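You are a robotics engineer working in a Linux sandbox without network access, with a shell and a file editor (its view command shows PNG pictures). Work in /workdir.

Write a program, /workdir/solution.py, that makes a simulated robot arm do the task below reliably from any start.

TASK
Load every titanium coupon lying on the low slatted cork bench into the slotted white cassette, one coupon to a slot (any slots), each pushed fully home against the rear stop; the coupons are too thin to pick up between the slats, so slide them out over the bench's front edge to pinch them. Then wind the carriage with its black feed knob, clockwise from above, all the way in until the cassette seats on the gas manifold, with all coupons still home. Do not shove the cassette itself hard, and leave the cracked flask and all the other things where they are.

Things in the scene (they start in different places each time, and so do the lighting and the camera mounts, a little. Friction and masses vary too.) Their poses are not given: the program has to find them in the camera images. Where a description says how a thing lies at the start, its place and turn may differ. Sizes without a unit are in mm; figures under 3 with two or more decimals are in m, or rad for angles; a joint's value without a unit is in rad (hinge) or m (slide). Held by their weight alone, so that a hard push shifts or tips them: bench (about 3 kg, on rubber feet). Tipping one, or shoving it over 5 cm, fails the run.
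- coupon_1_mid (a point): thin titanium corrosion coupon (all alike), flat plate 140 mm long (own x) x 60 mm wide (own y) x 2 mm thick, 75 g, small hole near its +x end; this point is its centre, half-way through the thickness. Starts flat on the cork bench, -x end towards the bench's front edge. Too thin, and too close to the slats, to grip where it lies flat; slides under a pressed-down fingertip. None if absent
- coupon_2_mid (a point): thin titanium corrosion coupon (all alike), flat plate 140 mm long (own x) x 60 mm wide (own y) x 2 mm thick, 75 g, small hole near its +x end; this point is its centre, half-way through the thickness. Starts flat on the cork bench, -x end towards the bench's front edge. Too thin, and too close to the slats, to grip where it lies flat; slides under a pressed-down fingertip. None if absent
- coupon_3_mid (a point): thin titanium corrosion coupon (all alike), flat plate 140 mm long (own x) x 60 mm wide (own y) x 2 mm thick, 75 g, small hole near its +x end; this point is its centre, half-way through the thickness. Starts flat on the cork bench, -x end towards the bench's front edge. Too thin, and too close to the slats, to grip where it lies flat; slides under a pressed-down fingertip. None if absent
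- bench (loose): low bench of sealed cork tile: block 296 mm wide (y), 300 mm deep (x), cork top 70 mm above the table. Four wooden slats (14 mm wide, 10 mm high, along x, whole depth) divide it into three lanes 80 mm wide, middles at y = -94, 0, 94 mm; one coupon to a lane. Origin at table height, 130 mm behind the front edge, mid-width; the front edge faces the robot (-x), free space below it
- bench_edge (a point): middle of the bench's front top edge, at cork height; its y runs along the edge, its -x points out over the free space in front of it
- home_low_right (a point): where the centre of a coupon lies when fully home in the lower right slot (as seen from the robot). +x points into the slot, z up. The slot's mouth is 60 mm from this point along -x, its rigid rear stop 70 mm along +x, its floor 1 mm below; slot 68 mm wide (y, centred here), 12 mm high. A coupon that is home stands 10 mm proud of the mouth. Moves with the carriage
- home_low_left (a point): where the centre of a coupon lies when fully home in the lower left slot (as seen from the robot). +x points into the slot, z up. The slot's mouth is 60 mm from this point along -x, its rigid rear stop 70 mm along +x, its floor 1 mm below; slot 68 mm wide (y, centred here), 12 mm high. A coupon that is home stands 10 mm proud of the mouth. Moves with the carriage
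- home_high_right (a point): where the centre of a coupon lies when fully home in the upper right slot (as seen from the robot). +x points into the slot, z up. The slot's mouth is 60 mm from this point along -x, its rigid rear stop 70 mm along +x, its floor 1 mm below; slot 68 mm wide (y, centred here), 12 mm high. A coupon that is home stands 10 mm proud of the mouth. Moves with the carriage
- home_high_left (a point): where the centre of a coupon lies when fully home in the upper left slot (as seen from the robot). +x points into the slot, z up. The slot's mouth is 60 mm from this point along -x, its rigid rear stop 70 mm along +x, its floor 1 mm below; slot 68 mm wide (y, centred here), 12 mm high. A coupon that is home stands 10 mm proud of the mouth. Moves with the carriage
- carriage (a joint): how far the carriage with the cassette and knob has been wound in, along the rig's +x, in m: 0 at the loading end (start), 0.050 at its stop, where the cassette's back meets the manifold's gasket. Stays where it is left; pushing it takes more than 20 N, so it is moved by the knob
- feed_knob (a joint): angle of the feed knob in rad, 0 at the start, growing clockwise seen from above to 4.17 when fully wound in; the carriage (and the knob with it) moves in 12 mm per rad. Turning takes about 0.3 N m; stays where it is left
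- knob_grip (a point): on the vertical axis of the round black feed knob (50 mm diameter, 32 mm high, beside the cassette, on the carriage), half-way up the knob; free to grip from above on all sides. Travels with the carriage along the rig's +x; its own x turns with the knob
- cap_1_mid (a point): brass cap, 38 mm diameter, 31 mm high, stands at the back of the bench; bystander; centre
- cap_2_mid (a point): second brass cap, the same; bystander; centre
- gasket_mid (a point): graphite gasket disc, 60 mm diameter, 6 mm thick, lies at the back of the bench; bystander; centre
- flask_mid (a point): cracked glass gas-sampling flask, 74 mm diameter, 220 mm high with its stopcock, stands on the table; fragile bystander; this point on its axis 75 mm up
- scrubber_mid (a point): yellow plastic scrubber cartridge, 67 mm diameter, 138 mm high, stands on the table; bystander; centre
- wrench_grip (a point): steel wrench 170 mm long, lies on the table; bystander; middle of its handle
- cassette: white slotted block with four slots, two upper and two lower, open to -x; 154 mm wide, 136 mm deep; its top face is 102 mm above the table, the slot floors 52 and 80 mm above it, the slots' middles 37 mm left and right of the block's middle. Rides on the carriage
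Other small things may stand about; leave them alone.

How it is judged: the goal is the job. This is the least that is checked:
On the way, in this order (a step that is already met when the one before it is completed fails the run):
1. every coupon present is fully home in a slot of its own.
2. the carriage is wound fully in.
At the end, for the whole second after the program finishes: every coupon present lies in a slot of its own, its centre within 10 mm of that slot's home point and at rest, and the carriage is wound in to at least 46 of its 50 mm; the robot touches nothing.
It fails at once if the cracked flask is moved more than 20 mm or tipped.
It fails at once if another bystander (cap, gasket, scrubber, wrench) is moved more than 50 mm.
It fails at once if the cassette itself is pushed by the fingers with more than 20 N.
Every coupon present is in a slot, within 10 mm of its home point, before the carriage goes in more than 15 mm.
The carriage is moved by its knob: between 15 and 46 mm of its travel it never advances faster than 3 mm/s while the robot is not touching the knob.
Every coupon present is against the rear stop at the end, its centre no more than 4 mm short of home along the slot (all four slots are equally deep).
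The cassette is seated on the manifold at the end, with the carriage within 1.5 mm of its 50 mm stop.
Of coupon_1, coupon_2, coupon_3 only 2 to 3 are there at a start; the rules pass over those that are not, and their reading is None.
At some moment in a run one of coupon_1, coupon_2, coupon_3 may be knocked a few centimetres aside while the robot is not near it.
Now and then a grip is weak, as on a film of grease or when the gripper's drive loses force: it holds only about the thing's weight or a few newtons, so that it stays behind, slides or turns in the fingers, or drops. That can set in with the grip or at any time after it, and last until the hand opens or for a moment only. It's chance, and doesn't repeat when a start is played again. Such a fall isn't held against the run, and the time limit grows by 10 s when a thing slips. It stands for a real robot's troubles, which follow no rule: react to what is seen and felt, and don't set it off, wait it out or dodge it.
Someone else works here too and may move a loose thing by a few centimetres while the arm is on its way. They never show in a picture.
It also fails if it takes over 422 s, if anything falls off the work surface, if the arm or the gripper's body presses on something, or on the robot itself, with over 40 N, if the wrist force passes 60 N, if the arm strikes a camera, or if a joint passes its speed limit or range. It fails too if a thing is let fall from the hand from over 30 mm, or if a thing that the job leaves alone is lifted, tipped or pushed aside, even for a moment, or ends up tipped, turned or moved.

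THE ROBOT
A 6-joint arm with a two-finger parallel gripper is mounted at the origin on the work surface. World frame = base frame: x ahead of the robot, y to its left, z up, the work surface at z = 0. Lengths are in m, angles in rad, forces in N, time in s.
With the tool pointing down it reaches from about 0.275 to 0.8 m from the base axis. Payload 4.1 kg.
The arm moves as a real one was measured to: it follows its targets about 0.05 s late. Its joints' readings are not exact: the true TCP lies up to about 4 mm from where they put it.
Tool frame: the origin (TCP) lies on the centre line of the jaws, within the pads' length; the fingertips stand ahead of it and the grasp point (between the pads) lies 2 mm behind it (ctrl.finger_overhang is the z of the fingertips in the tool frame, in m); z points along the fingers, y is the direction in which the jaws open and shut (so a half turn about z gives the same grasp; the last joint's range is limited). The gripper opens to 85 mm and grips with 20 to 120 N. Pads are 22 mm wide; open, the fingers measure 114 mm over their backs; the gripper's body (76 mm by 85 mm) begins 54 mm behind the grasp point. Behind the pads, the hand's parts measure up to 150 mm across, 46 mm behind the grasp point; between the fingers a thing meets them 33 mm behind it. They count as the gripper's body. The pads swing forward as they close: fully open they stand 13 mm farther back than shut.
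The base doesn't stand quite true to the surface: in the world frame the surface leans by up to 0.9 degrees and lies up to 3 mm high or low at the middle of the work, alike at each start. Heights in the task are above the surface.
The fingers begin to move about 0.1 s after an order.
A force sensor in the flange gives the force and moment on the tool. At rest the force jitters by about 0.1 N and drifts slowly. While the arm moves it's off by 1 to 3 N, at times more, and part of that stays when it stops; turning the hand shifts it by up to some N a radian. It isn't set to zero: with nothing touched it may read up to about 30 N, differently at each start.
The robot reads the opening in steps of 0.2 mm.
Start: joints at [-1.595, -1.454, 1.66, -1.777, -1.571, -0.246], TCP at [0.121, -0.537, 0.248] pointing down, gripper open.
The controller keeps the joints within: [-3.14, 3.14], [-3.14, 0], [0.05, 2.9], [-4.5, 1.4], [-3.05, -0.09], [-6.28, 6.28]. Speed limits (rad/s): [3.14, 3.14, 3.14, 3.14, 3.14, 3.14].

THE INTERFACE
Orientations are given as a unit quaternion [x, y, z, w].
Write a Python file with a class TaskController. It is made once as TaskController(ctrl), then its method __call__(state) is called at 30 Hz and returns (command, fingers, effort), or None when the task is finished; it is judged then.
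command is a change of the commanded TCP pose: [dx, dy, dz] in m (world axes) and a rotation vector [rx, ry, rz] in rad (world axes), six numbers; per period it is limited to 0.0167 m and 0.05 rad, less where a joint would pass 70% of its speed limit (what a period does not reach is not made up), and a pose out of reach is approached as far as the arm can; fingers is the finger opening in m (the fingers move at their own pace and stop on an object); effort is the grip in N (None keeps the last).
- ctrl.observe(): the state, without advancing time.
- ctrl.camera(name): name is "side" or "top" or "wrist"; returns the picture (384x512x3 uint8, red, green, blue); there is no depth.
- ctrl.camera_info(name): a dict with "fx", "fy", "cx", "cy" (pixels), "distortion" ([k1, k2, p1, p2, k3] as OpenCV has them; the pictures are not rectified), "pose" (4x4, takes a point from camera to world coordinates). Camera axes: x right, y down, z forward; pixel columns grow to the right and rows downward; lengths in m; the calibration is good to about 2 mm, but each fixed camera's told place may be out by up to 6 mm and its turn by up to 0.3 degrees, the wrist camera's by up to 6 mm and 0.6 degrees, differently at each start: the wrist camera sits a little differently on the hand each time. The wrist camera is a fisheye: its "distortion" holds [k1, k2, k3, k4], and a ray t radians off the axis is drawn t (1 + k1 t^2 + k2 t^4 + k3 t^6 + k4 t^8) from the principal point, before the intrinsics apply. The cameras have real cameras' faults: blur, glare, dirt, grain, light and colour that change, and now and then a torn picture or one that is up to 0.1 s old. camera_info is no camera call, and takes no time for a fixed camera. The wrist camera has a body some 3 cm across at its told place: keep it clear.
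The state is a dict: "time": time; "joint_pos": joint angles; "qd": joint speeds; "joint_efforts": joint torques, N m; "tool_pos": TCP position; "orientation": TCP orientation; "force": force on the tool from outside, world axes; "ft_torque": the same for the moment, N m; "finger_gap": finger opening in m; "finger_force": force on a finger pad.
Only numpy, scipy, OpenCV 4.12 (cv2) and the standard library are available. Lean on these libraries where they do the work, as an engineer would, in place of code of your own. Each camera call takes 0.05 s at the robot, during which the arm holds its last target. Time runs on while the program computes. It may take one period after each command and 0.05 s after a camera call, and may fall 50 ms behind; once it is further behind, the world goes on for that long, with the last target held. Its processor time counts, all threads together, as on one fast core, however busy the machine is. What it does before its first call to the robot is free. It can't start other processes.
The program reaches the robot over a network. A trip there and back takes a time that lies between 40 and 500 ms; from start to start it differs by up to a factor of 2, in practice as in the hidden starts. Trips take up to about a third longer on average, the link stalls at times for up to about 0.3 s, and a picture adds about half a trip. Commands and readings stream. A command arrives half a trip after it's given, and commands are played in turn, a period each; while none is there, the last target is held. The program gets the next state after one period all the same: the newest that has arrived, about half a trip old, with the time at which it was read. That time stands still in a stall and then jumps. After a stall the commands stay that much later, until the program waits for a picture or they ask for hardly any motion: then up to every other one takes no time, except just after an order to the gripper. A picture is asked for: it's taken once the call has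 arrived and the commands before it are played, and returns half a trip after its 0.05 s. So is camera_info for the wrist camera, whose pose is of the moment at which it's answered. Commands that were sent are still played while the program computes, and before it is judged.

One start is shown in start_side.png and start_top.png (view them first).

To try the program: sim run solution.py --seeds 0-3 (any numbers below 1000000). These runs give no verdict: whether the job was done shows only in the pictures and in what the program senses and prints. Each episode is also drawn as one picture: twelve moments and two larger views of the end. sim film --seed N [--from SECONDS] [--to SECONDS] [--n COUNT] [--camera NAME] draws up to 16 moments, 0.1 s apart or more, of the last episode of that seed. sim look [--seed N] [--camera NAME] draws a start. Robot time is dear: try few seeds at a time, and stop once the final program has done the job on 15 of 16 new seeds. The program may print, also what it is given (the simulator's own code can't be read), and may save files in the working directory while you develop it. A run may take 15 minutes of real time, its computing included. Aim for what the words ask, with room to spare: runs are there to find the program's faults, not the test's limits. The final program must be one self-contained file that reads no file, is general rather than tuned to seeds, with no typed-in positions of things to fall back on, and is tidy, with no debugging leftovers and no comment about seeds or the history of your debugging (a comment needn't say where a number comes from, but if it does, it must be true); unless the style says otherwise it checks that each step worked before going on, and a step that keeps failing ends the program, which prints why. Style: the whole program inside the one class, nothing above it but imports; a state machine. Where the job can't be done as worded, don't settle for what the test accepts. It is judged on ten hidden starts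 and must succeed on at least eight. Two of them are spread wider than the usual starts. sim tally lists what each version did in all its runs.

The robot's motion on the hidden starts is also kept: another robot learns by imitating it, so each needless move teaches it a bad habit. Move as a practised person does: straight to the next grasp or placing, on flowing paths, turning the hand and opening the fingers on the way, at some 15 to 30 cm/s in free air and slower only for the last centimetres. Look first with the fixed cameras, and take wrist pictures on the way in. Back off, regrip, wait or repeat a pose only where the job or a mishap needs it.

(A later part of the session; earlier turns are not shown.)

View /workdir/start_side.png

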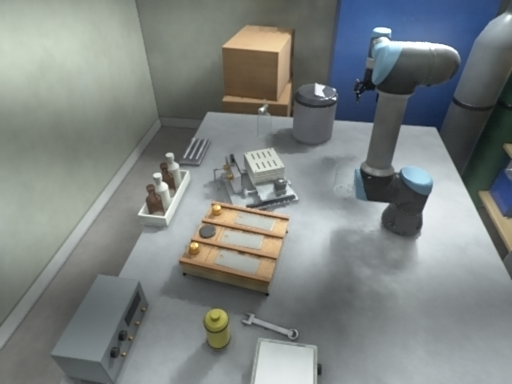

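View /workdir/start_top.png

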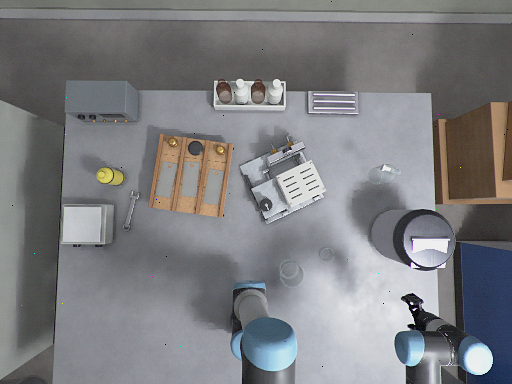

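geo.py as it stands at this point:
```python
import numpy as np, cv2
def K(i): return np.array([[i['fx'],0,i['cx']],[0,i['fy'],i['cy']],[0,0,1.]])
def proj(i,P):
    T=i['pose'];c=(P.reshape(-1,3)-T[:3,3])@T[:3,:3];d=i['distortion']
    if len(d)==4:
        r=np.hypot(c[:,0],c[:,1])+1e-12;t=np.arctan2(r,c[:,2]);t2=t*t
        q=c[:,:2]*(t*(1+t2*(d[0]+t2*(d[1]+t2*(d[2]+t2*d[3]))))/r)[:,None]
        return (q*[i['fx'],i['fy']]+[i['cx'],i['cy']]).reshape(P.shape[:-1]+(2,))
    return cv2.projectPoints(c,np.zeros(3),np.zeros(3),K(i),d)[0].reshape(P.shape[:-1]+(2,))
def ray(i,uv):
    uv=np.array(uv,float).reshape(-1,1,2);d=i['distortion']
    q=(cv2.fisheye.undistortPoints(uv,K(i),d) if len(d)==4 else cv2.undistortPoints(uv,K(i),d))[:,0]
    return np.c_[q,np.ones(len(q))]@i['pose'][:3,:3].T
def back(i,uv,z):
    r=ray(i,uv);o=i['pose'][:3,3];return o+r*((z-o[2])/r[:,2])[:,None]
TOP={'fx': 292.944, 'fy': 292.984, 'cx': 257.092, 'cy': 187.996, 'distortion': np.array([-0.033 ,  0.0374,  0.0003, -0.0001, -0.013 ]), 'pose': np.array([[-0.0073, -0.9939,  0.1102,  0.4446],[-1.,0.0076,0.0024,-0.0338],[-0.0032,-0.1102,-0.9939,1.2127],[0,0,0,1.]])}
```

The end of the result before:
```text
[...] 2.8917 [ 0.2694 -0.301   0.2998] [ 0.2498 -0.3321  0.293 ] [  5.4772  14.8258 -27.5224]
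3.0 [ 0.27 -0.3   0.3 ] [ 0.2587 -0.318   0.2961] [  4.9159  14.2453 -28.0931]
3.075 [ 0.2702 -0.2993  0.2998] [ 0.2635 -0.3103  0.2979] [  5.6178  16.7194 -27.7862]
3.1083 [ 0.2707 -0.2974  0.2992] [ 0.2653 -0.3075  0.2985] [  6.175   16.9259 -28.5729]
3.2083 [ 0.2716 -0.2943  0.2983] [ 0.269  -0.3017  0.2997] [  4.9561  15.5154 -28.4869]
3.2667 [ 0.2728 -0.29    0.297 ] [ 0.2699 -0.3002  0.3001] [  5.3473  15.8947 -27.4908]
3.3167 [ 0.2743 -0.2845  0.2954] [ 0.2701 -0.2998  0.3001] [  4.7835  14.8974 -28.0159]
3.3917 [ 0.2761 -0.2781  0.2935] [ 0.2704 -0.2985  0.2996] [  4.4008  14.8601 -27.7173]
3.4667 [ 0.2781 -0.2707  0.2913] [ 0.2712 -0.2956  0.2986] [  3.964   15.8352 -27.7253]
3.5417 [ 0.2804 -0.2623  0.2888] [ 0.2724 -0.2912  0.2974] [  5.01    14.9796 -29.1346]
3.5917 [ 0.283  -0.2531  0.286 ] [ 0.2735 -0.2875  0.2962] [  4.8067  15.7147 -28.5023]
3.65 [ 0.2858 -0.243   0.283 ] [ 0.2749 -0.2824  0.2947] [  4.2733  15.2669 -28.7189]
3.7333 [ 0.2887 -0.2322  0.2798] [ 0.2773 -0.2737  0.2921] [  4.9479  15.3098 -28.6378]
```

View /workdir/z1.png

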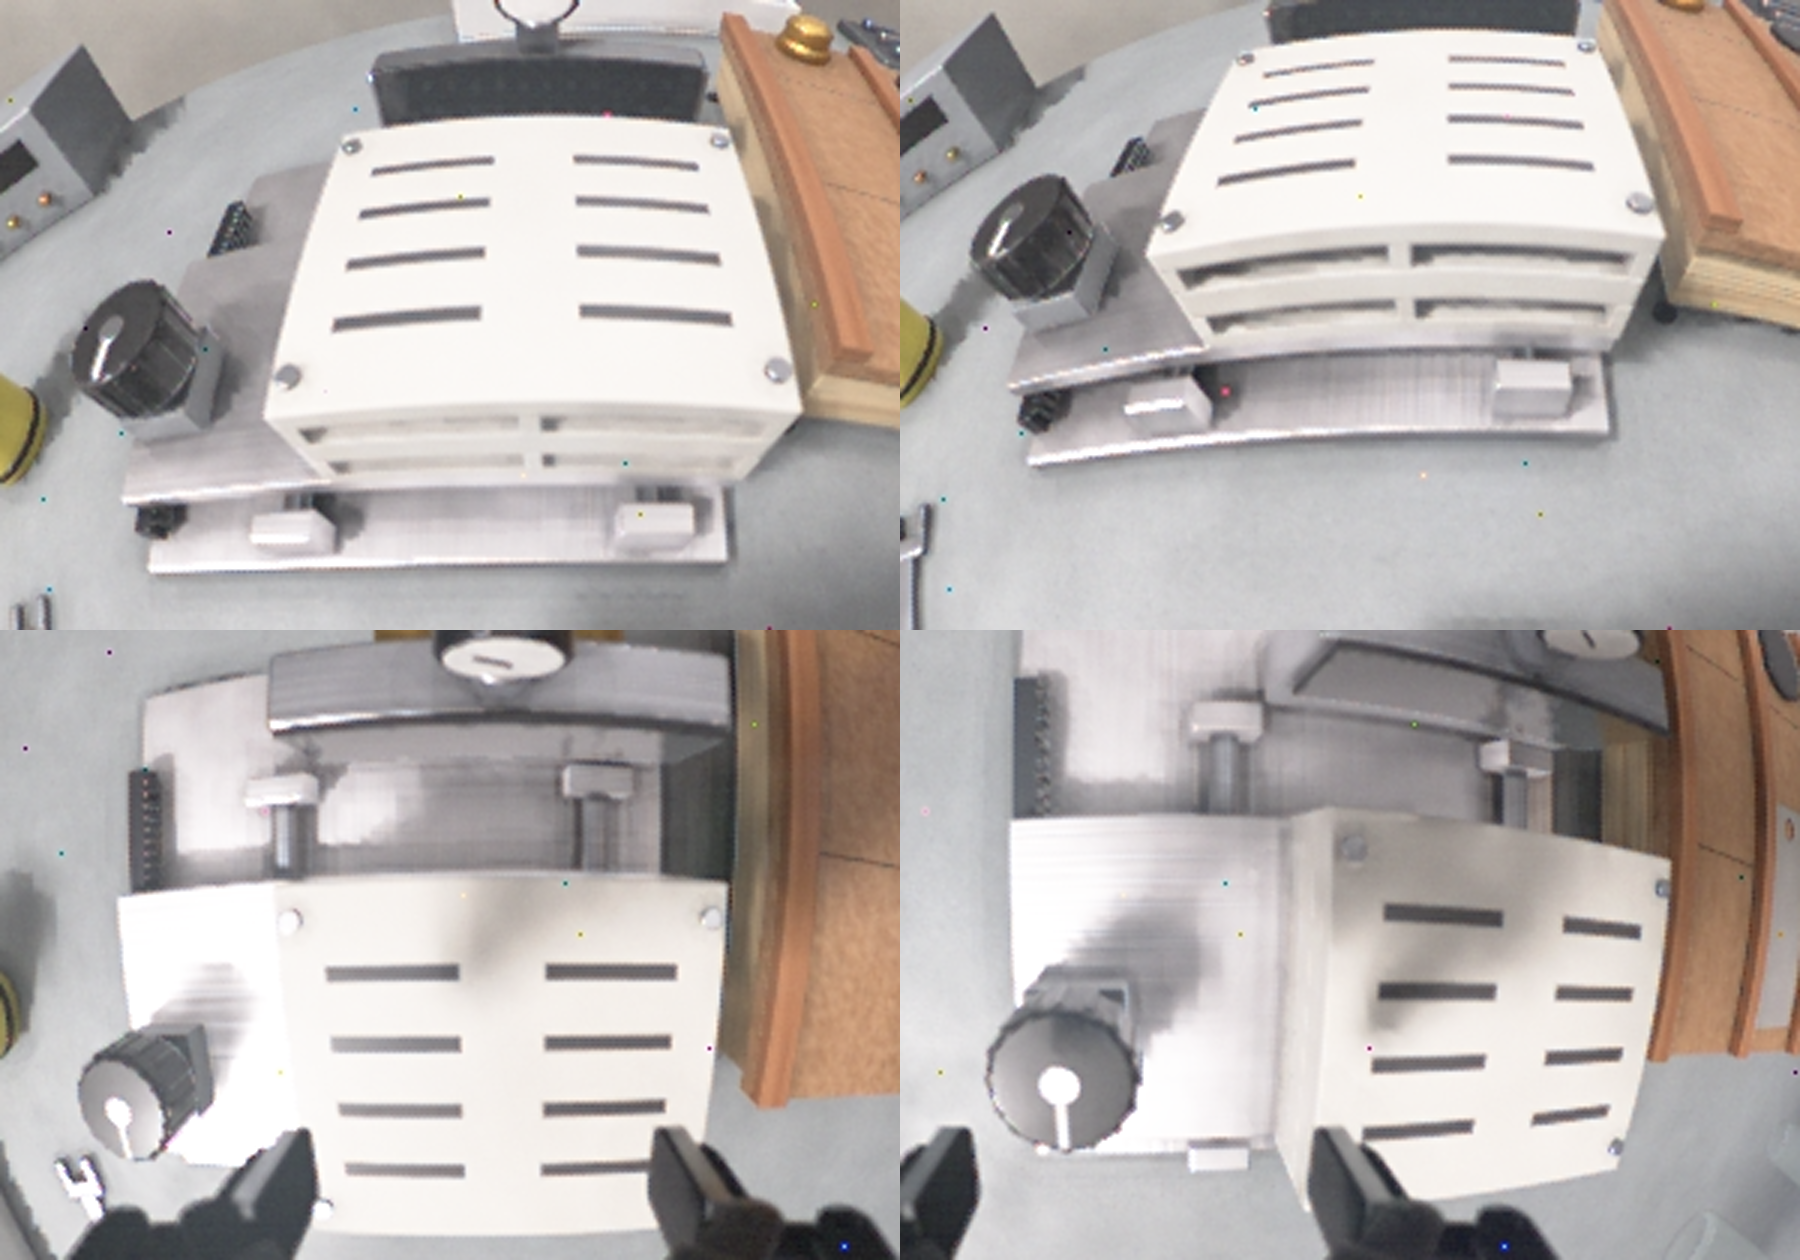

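```bash
cd /workdir; cat > meas.py <<'E'
import pickle
from geo import *
from scipy.optimize import least_squares
from scipy.spatial.transform import Rotation as Rot
np.set_printoptions(precision=4,suppress=True,linewidth=170)
log,pics=pickle.load(open('d/e1.pkl','rb'))
def z(X,Y,ox,oy,cx,cy): return (cx+(X-ox+.5)/3-.5, cy+(Y-oy+.5)/3-.5)
uv=np.array([z(*p,0,0,70,0) for p in [(266,415),(803,412),(337,128),(733,125)]])
i=pics[4]['info'];print(back(i,uv,0.102))
C=np.array([[-.068,.077,0],[-.068,-.077,0],[.068,.077,0],[.068,-.077,0]])
f=lambda x:(proj(i,Rot.from_rotvec(x[3:]).apply(C)+x[:3])-uv).ravel()
r=least_squares(f,[.53,.15,.1,0,0,0]);print(r.x,r.fun)
x=r.x;R=Rot.from_rotvec(x[3:])
out=[]
for k in (3,4,6,7,8):
    a,b=np.meshgrid(np.arange(.09,-.09,-.0004),np.arange(.09,-.09,-.0004),indexing='ij')
    P=R.apply(np.c_[a.ravel(),b.ravel(),0*a.ravel()])+x[:3]
    o=cv2.remap(pics[k]['im'][...,::-1],proj(pics[k]['info'],P).reshape(a.shape+(2,)).astype('f4'),None,cv2.INTER_CUBIC)
    g=cv2.cvtColor(o,cv2.COLOR_BGR2GRAY);bh=cv2.morphologyEx(g,cv2.MORPH_BLACKHAT,np.ones((31,31),'u1'))
    n,l,s,c=cv2.connectedComponentsWithStats((bh>55).astype('u1'))
    print(k,[(round(90-c[j][1]*.4,1),round(90-c[j][0]*.4,1),round(s[j][2]*.4,1),round(s[j][4]/s[j][2]*.4,1)) for j in range(1,n) if 90<s[j][2]<130 and s[j][3]<25].__repr__().replace('np.float64',''))
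    o[::25,::2]=0;o[::2,::25]=0;out.append(o)
cv2.imwrite('z1.png',np.vstack([np.hstack(out[:3]),np.hstack(out[3:]+[out[0]*0])]))
E
python3 meas.py
```

View /workdir/z1.png

```text
[[0.4705 0.2328 0.102 ]
 [0.4426 0.0783 0.102 ]
 [0.615  0.2138 0.102 ]
 [0.5823 0.0523 0.102 ]]
[ 0.5216  0.1437  0.1068  0.0281 -0.0289 -0.1589] [-0.3936  0.6102  0.22    0.001   1.3236 -0.6038 -1.0831 -0.1941]
3 [((35.4), (-36.7), (45.2), (4.8)), ((34.9), (36.3), (44.4), (4.6)), ((10.9), (37.1), (44.8), (4.9)), ((11.2), (-36.3), (45.2), (4.9)), ((-13.2), (-36.1), (45.6), (5.2)), ((-13.4), (37.0), (44.8), (4.8)), ((-37.7), (37.3), (45.2), (5.0)), ((-37.8), (-36.3), (45.6), (5.0))]
4 [((33.9), (-35.9), (45.2), (5.0)), ((32.6), (36.1), (44.0), (4.7)), ((9.1), (36.6), (44.0), (5.0)), ((10.1), (-35.8), (44.8), (4.7)), ((-13.9), (-36.0), (45.6), (5.1)), ((-14.6), (37.0), (44.4), (4.8)), ((-38.6), (37.5), (44.8), (5.2)), ((-38.1), (-36.2), (45.6), (5.0))]
6 [((40.1), (34.3), (44.8), (5.0)), ((39.0), (-38.6), (45.6), (5.7)), ((15.2), (34.5), (44.4), (5.3)), ((14.0), (-38.3), (45.6), (5.4)), ((-9.9), (35.0), (44.4), (5.0)), ((-11.3), (-38.3), (46.0), (5.8)), ((-35.2), (35.2), (45.2), (5.3)), ((-36.7), (-36.4), (42.4), (5.7))]
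7 [((41.3), (38.0), (44.4), (4.6)), ((40.3), (-35.2), (46.0), (5.7)), ((16.8), (38.6), (45.6), (5.2)), ((15.5), (-35.6), (45.6), (5.5)), ((-8.0), (38.0), (45.2), (5.5)), ((-9.3), (-36.2), (46.4), (5.9)), ((-33.0), (37.6), (45.6), (5.8)), ((-34.5), (-36.6), (46.0), (5.7))]
8 [((73.1), (25.7), (48.0), (3.7)), ((40.2), (41.4), (44.4), (4.9)), ((40.0), (-31.5), (46.0), (5.9)), ((15.8), (41.9), (45.2), (5.6)), ((15.3), (-31.6), (46.4), (5.6)), ((-8.9), (41.8), (45.2), (5.3)), ((-9.6), (-31.6), (46.4), (5.8)), ((-33.5), (42.4), (46.0), (5.7)), ((-34.5), (-31.5), (46.4), (5.7))]
```

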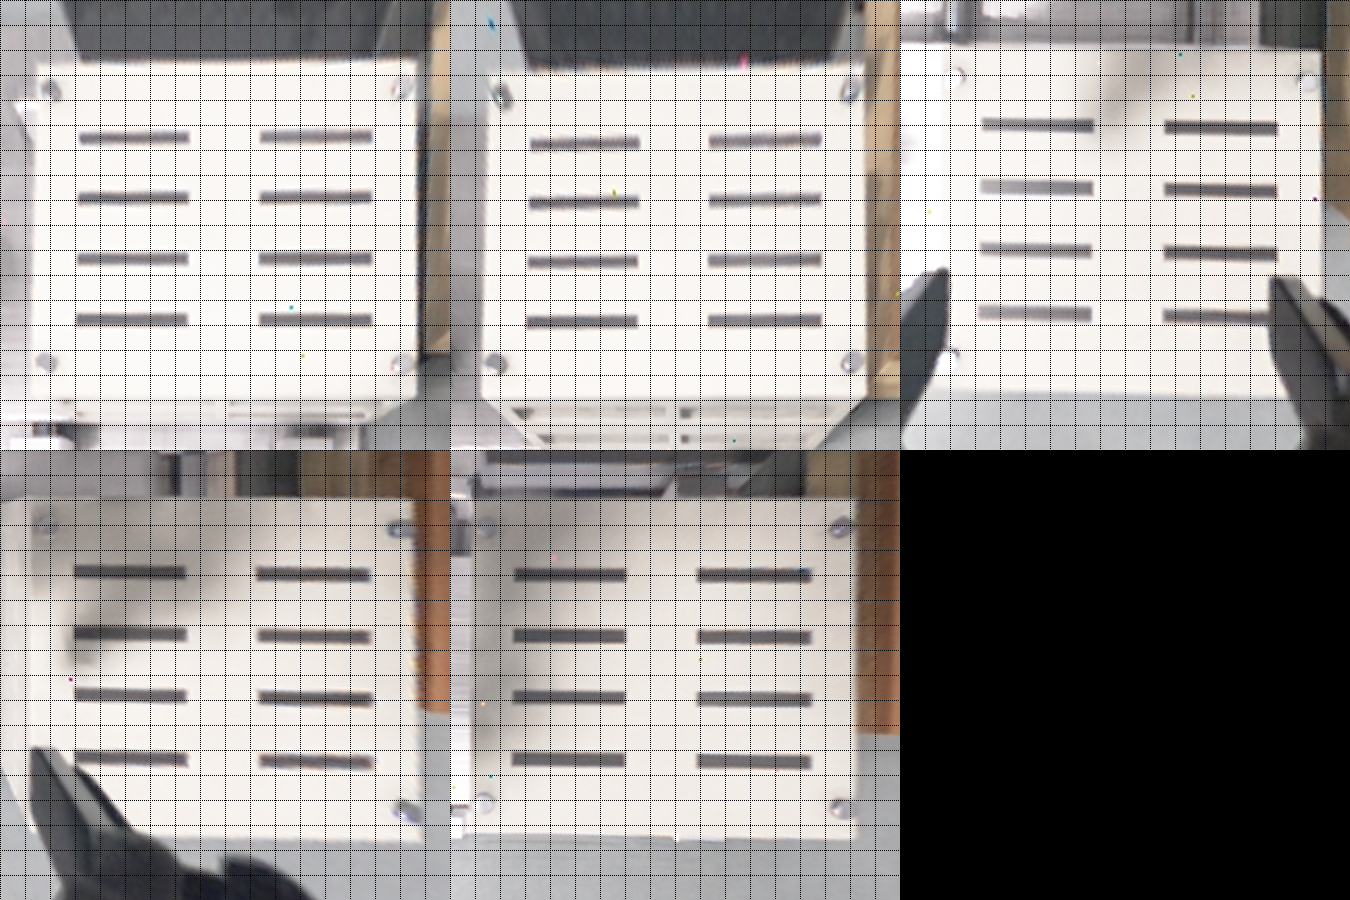

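```bash
cd /workdir; cat >> geo.py <<'E'
from scipy.optimize import least_squares
from scipy.spatial.transform import Rotation as Rot
from scipy import ndimage
def T6(x):
    T=np.eye(4);T[:3,:3]=Rot.from_rotvec(x[3:6]).as_matrix();T[:3,3]=x[:3];return T
def ap(T,P): return P@T[:3,:3].T+T[:3,3]
def seg(a,b,nrm,n):
    a=np.array(a,float);b=np.array(b,float);u=np.linspace(.12,.88,n)[:,None]
    return np.c_[a+u*(b-a),np.tile((b-a)/np.linalg.norm(b-a),(n,1)),np.tile(nrm,(n,1))]
def rect(cx,cy,hx,hy,z,nx,ny):
    return np.vstack([seg((cx+s*hx,cy-hy,z),(cx+s*hx,cy+hy,z),(s,0,0),ny) for s in(-1,1)]+[seg((cx-hx,cy+s*hy,z),(cx+hx,cy+s*hy,z),(0,s,0),nx) for s in(-1,1)])
def find(ch,info,T,E,reach,sign=1):
    uv=proj(info,ap(T,E[:,:3]));t=proj(info,ap(T,E[:,:3]+1e-3*E[:,3:6]))-uv;o=proj(info,ap(T,E[:,:3]+1e-3*E[:,6:]))-uv
    t/=np.linalg.norm(t,axis=1)[:,None];n=t[:,::-1]*[1,-1];n*=np.sign((n*o).sum(1))[:,None]
    s=np.arange(-reach-1,reach+1.01,.25)
    pr=0
    for k in(-1,0,1):
        q=uv[:,None]+s[None,:,None]*n[:,None]+k*t[:,None]
        pr=pr+ndimage.map_coordinates(ch,[q[...,1],q[...,0]],order=1,mode='nearest')/3
    g=ndimage.gaussian_filter1d(pr,3,axis=1,order=1,mode='nearest')*4
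    g=g*sign if sign else abs(g)
    j=g[:,4:-4].argmax(1)+4;r=np.arange(len(j));a,b,c=g[r,j-1],g[r,j],g[r,j+1]
    d=s[j]+.25*np.clip(.5*(a-c)/(a-2*b+c-1e-9),-1,1)
    return uv+d[:,None]*n,n,b
E
cat > ba.py <<'E'
import pickle
from geo import *
np.set_printoptions(precision=4,suppress=True,linewidth=170)
log,pics=pickle.load(open('d/e1.pkl','rb'))
ks=[3,4,5,6,7,8]
def model(g):
    V=np.vstack([rect(g[0]+i*g[1],s*g[2],g[3],g[4],0,2,6) for i in range(4) for s in(-1,1)])
    B=np.vstack([seg((.068,-.06,0),(.068,.06,0),(1,0,0),12),seg((-.06,-.077,0),(.06,-.077,0),(0,-1,0),12)])
    F=seg((-.068,-.06,0),(-.068,.06,0),(-1,0,0),12)
    return V,B,F
x=np.r_[.5216,.1437,.1068,0.02,-0.02,-.16,np.zeros(6),-.038,.025,.037,.0027,.023]
def inf(k,x): return dict(pics[k]['info'],pose=pics[k]['info']['pose']@T6(x[6:12]))
for it,reach in enumerate([5,4,3,2,2,2]):
    M=[]
    for k in ks:
        g=cv2.cvtColor(pics[k]['im'],cv2.COLOR_RGB2GRAY).astype('f4');V,B,F=model(x[12:])
        M.append([find(g,inf(k,x),T6(x),V,reach),find(g,inf(k,x),T6(x),B,reach,-1),find(g,inf(k,x),T6(x),F,reach,-1)])
    def f(x):
        r=[]
        for k,m in zip(ks,M):
            for j,(E,(q,n,b)) in enumerate(zip(model(x[12:]),m)):
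                if j==2 and k<6: continue
                r.append((((proj(inf(k,x),ap(T6(x),E[:,:3]))-q)*n).sum(1))[b>8])
        return np.concatenate(r+[x[6:9]/.01,x[9:12]/.01])
    r=least_squares(f,x,loss='cauchy',f_scale=.5 if it>1 else 2,x_scale=1e-3);x=r.x
    print(x,np.median(abs(r.fun)))
np.save('d/x.npy',x)
# single view fits
for k,m in zip(ks,M):
    V=model(x[12:])[0];q,n,b=m[0]
    r=least_squares(lambda y:((proj(inf(k,x),ap(T6(y),V[:,:3]))-q)*n).sum(1)[b>8],x[:6],loss='cauchy',f_scale=.3,x_scale=1e-3);print(k,(r.x-x[:6])*1e3,np.median(abs(r.fun)))
def z(X,Y,ox,oy,cx,cy): return (cx+(X-ox+.5)/3-.5, cy+(Y-oy+.5)/3-.5)
H={4:z(112,330,0,0,70,0),5:z(1015,210,900,0,70,0),6:z(118,1110,0,630,90,70),7:z(1059,1085,900,630,170,70),8:(247.5,249)}
r=least_squares(lambda p:np.concatenate([proj(inf(k,x),ap(T6(x),p[None]))[0]-H[k] for k in H]),[-.03,.14,-.01],x_scale=1e-3);print('knob',r.x,r.fun)
st=pics[2]['st'];Tt=T6(np.r_[st['tool_pos'],Rot.from_quat(st['orientation']).as_rotvec()])
im=cv2.resize(pics[2]['im'][220:300,150:350,::-1],None,fx=8,fy=8,interpolation=cv2.INTER_CUBIC)
for s in(-1,1):
  for a in(-1,1):
    for zz in (0.004,-0.0335):
      for th in (0,.007):
        u=proj(inf(2,x),ap(Tt,np.array([[a*.011,s*(st['finger_gap']/2+th),zz]])))[0]
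        cv2.circle(im,tuple(((u-[150,220]+.5)*8).astype(int)),3,(0,0,255),-1)
im2=cv2.resize(pics[11]['im'][210:290,150:350,::-1],None,fx=8,fy=8,interpolation=cv2.INTER_CUBIC)
for s in(-1,0,1):
    u=proj(inf(2,x),ap(Tt,np.array([[.011,s*.007,.017]])))[0];cv2.circle(im2,tuple(((u-[150,210]+.5)*8).astype(int)),3,(0,0,255),-1)
cv2.imwrite('z1.png',np.vstack([im,im2]))
E
python3 ba.py
```

View /workdir/z1.png

```text
[ 0.5275  0.1449  0.1017  0.005  -0.0014 -0.1793 -0.0039 -0.0035  0.0036  0.0031  0.0064  0.0113 -0.0382  0.0249  0.0368  0.0026  0.0226] 0.15551682111433415
[ 0.5276  0.1449  0.1019  0.0056  0.0021 -0.1808 -0.0039 -0.0041  0.0032  0.0004  0.0058  0.0126 -0.0383  0.0249  0.037   0.0026  0.0227] 0.14469773022405782
[ 0.5272  0.1448  0.1024  0.0057  0.0001 -0.1816 -0.0037 -0.004   0.0024 -0.0002  0.0056  0.0134 -0.0381  0.025   0.037   0.0026  0.0227] 0.13571108507501786
[ 0.5272  0.1448  0.1024  0.0057  0.0002 -0.1816 -0.0037 -0.004   0.0024 -0.0003  0.0055  0.0134 -0.0381  0.025   0.037   0.0026  0.0227] 0.13583688764363067
[ 0.5272  0.1448  0.1024  0.0057  0.0002 -0.1816 -0.0037 -0.004   0.0024 -0.0003  0.0055  0.0134 -0.0381  0.025   0.037   0.0026  0.0227] 0.13591890899674863
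[ 0.5272  0.1448  0.1024  0.0057  0.0002 -0.1816 -0.0037 -0.004   0.0024 -0.0003  0.0055  0.0134 -0.0381  0.025   0.037   0.0026  0.0227] 0.13592475816561939
3 [-0.0687  0.0707  0.0787 -1.0173 -0.6127 -0.5083] 0.14077694777768568
4 [-0.135   0.1097  0.1481 -0.0739  2.1134 -0.2973] 0.10260619736675974
5 [-0.2961  0.0928  0.1131 -0.6258  1.7958 -0.9313] 0.12399212268511658
6 [ 0.0757 -0.2288  0.167   1.2913  2.1847 -0.1702] 0.08387659659009587
7 [ 0.0379  0.3662 -0.0911  1.1616  2.233   0.0981] 0.09411570280860952
8 [ 0.0463 -0.1472 -0.3845  4.3694  1.1661  0.7217] 0.13781333627408904
knob [-0.0177  0.1599  0.0001] [-0.0937 -0.8001 -0.8666  0.9353  0.0774  0.0949  0.4995 -0.4183  0.0581 -0.0579]
```

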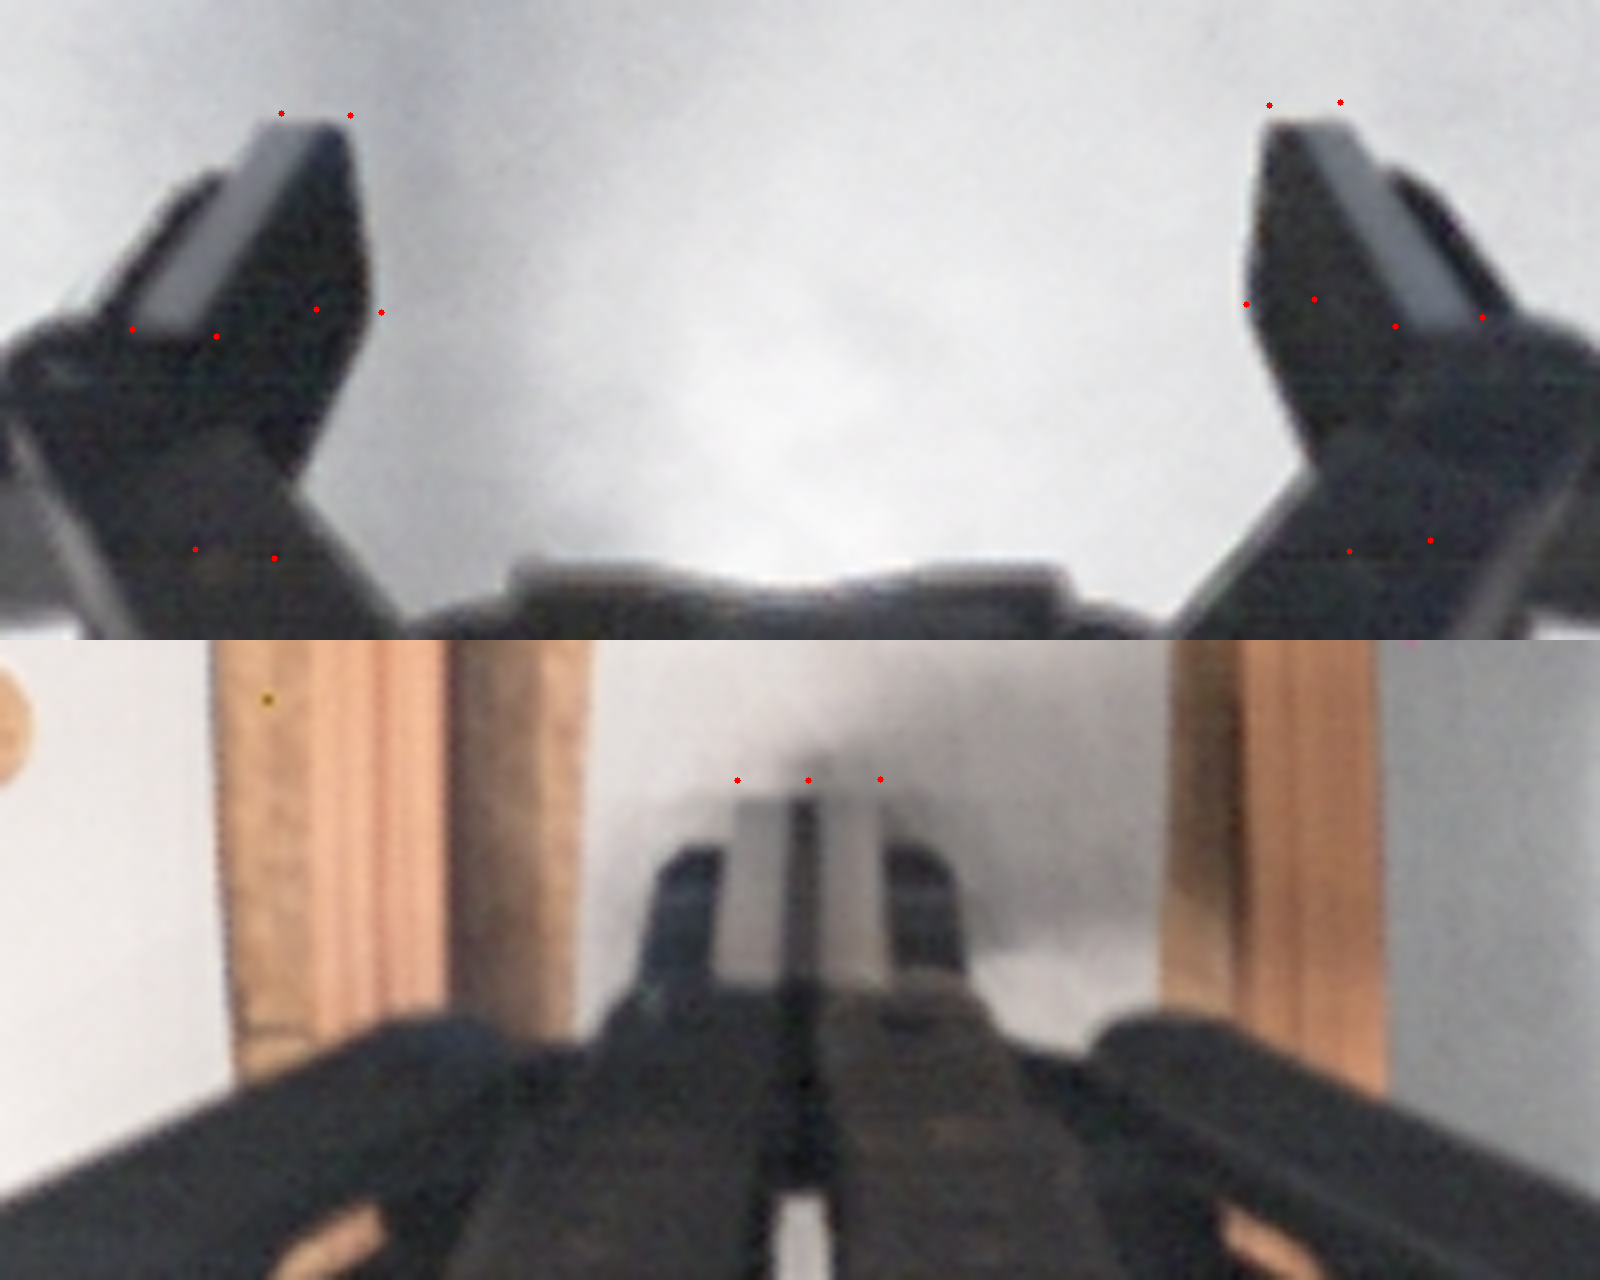

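```bash
cd /workdir; (for s in $(seq 24 63); do p=$(sim look --seed $s --camera top | awk '{print $2}'); cp $p looks/top_$s.png; done; for s in $(seq 0 11); do p=$(sim look --seed $s --camera wrist | awk '{print $2}'); cp $p looks/wrist_$s.png; done) >/dev/null
cat >> ba.py <<'E'
# rail block and plate in front of the cassette
for name,O in dict(blockFR={4:z(693,508,0,0,70,0),5:z(1572,367,900,0,70,0)},blockFL={4:z(620,508,0,0,70,0),5:z(1497,365,900,0,70,0)},plateFR={4:z(727,561,0,0,70,0),5:z(1608,432,900,0,70,0)},carFL={4:z(123,498,0,0,70,0),5:z(1010,387,900,0,70,0)}).items():
    r=least_squares(lambda p:np.concatenate([proj(inf(k,x),ap(T6(x),p[None]))[0]-O[k] for k in O]),[-.1,0,-.07],x_scale=1e-3);print(name,r.x+[0,0,.102],r.fun)
print(back(inf(2,x),[(195,115),(180,75),(178,160)],0))
E
python3 ba.py | tail -7
python3 -c "
import pickle,cv2,numpy as np
log,pics=pickle.load(open('d/e1.pkl','rb'))
for l in log:
    if 16.5<l['time']<18 : print(l['time'],round(l['finger_gap'],4),end='; ')
ims=[cv2.resize(cv2.imread(f'looks/wrist_{s}.png')[200:384,56:456],None,fx=1.25,fy=1.25) for s in range(12)]
cv2.imwrite('m0.png',np.vstack([np.hstack(ims[i*3:i*3+3]) for i in range(4)]))
a=cv2.resize(pics[1]['im'][70:220,260:400,::-1],None,fx=5,fy=5,interpolation=cv2.INTER_CUBIC);b=cv2.resize(pics[5]['im'][190:340,372:512,::-1],None,fx=5,fy=5,interpolation=cv2.INTER_CUBIC);c=cv2.resize(pics[3]['im'][190:340,372:512,::-1],None,fx=5,fy=5,interpolation=cv2.INTER_CUBIC)
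cv2.imwrite('z1.png',np.hstack([a,b,c]))
"
```

View /workdir/m0.png

View /workdir/z1.png

```text
blockFR [-0.0773 -0.0597  0.035 ] [ 0.3444 -0.0488 -0.3372  0.0629]
blockFL [-0.0779 -0.0317  0.0357] [ 0.3002 -0.0485 -0.2956  0.055 ]
plateFR [-0.0923 -0.0787  0.0106] [-0.1942  0.0224  0.1873 -0.0303]
carFL [-0.0645  0.1889  0.0382] [ 0.3214 -0.0578 -0.3322  0.0299]
[[ 0.2564 -0.6454  0.    ]
 [ 0.3094 -0.7266  0.    ]
 [ 0.2751 -0.5527  0.    ]]
16.6167 0.0849; 16.6417 0.0849; 16.675 0.0849; 16.7083 0.0849; 16.7417 0.0849; 16.775 0.0849; 16.8083 0.0849; 16.85 0.0849; 16.8833 0.0844; 16.9083 0.0815; 16.9417 0.0773; 16.975 0.0728; 17.0083 0.0681; 17.0417 0.0634; 17.0583 0.0609; 17.0917 0.0562; 17.15 0.0473; 17.1833 0.0421; 17.2167 0.037; 17.25 0.0316; 17.2833 0.0264; 17.3167 0.0211; 17.325 0.0197; 17.3417 0.017; 17.375 0.0119; 17.45 0.0009; 17.4667 0.0002; 17.4917 0.0; 17.525 0.0; 17.575 0.0; 17.6083 0.0; 17.6333 0.0; 17.6667 0.0; 17.7 0.0; 17.7333 0.0; 17.7583 0.0; 17.7917 0.0; 17.8417 0.0; 17.875 0.0; 17.9 0.0; 17.9333 0.0; 17.9833 0.0;
```

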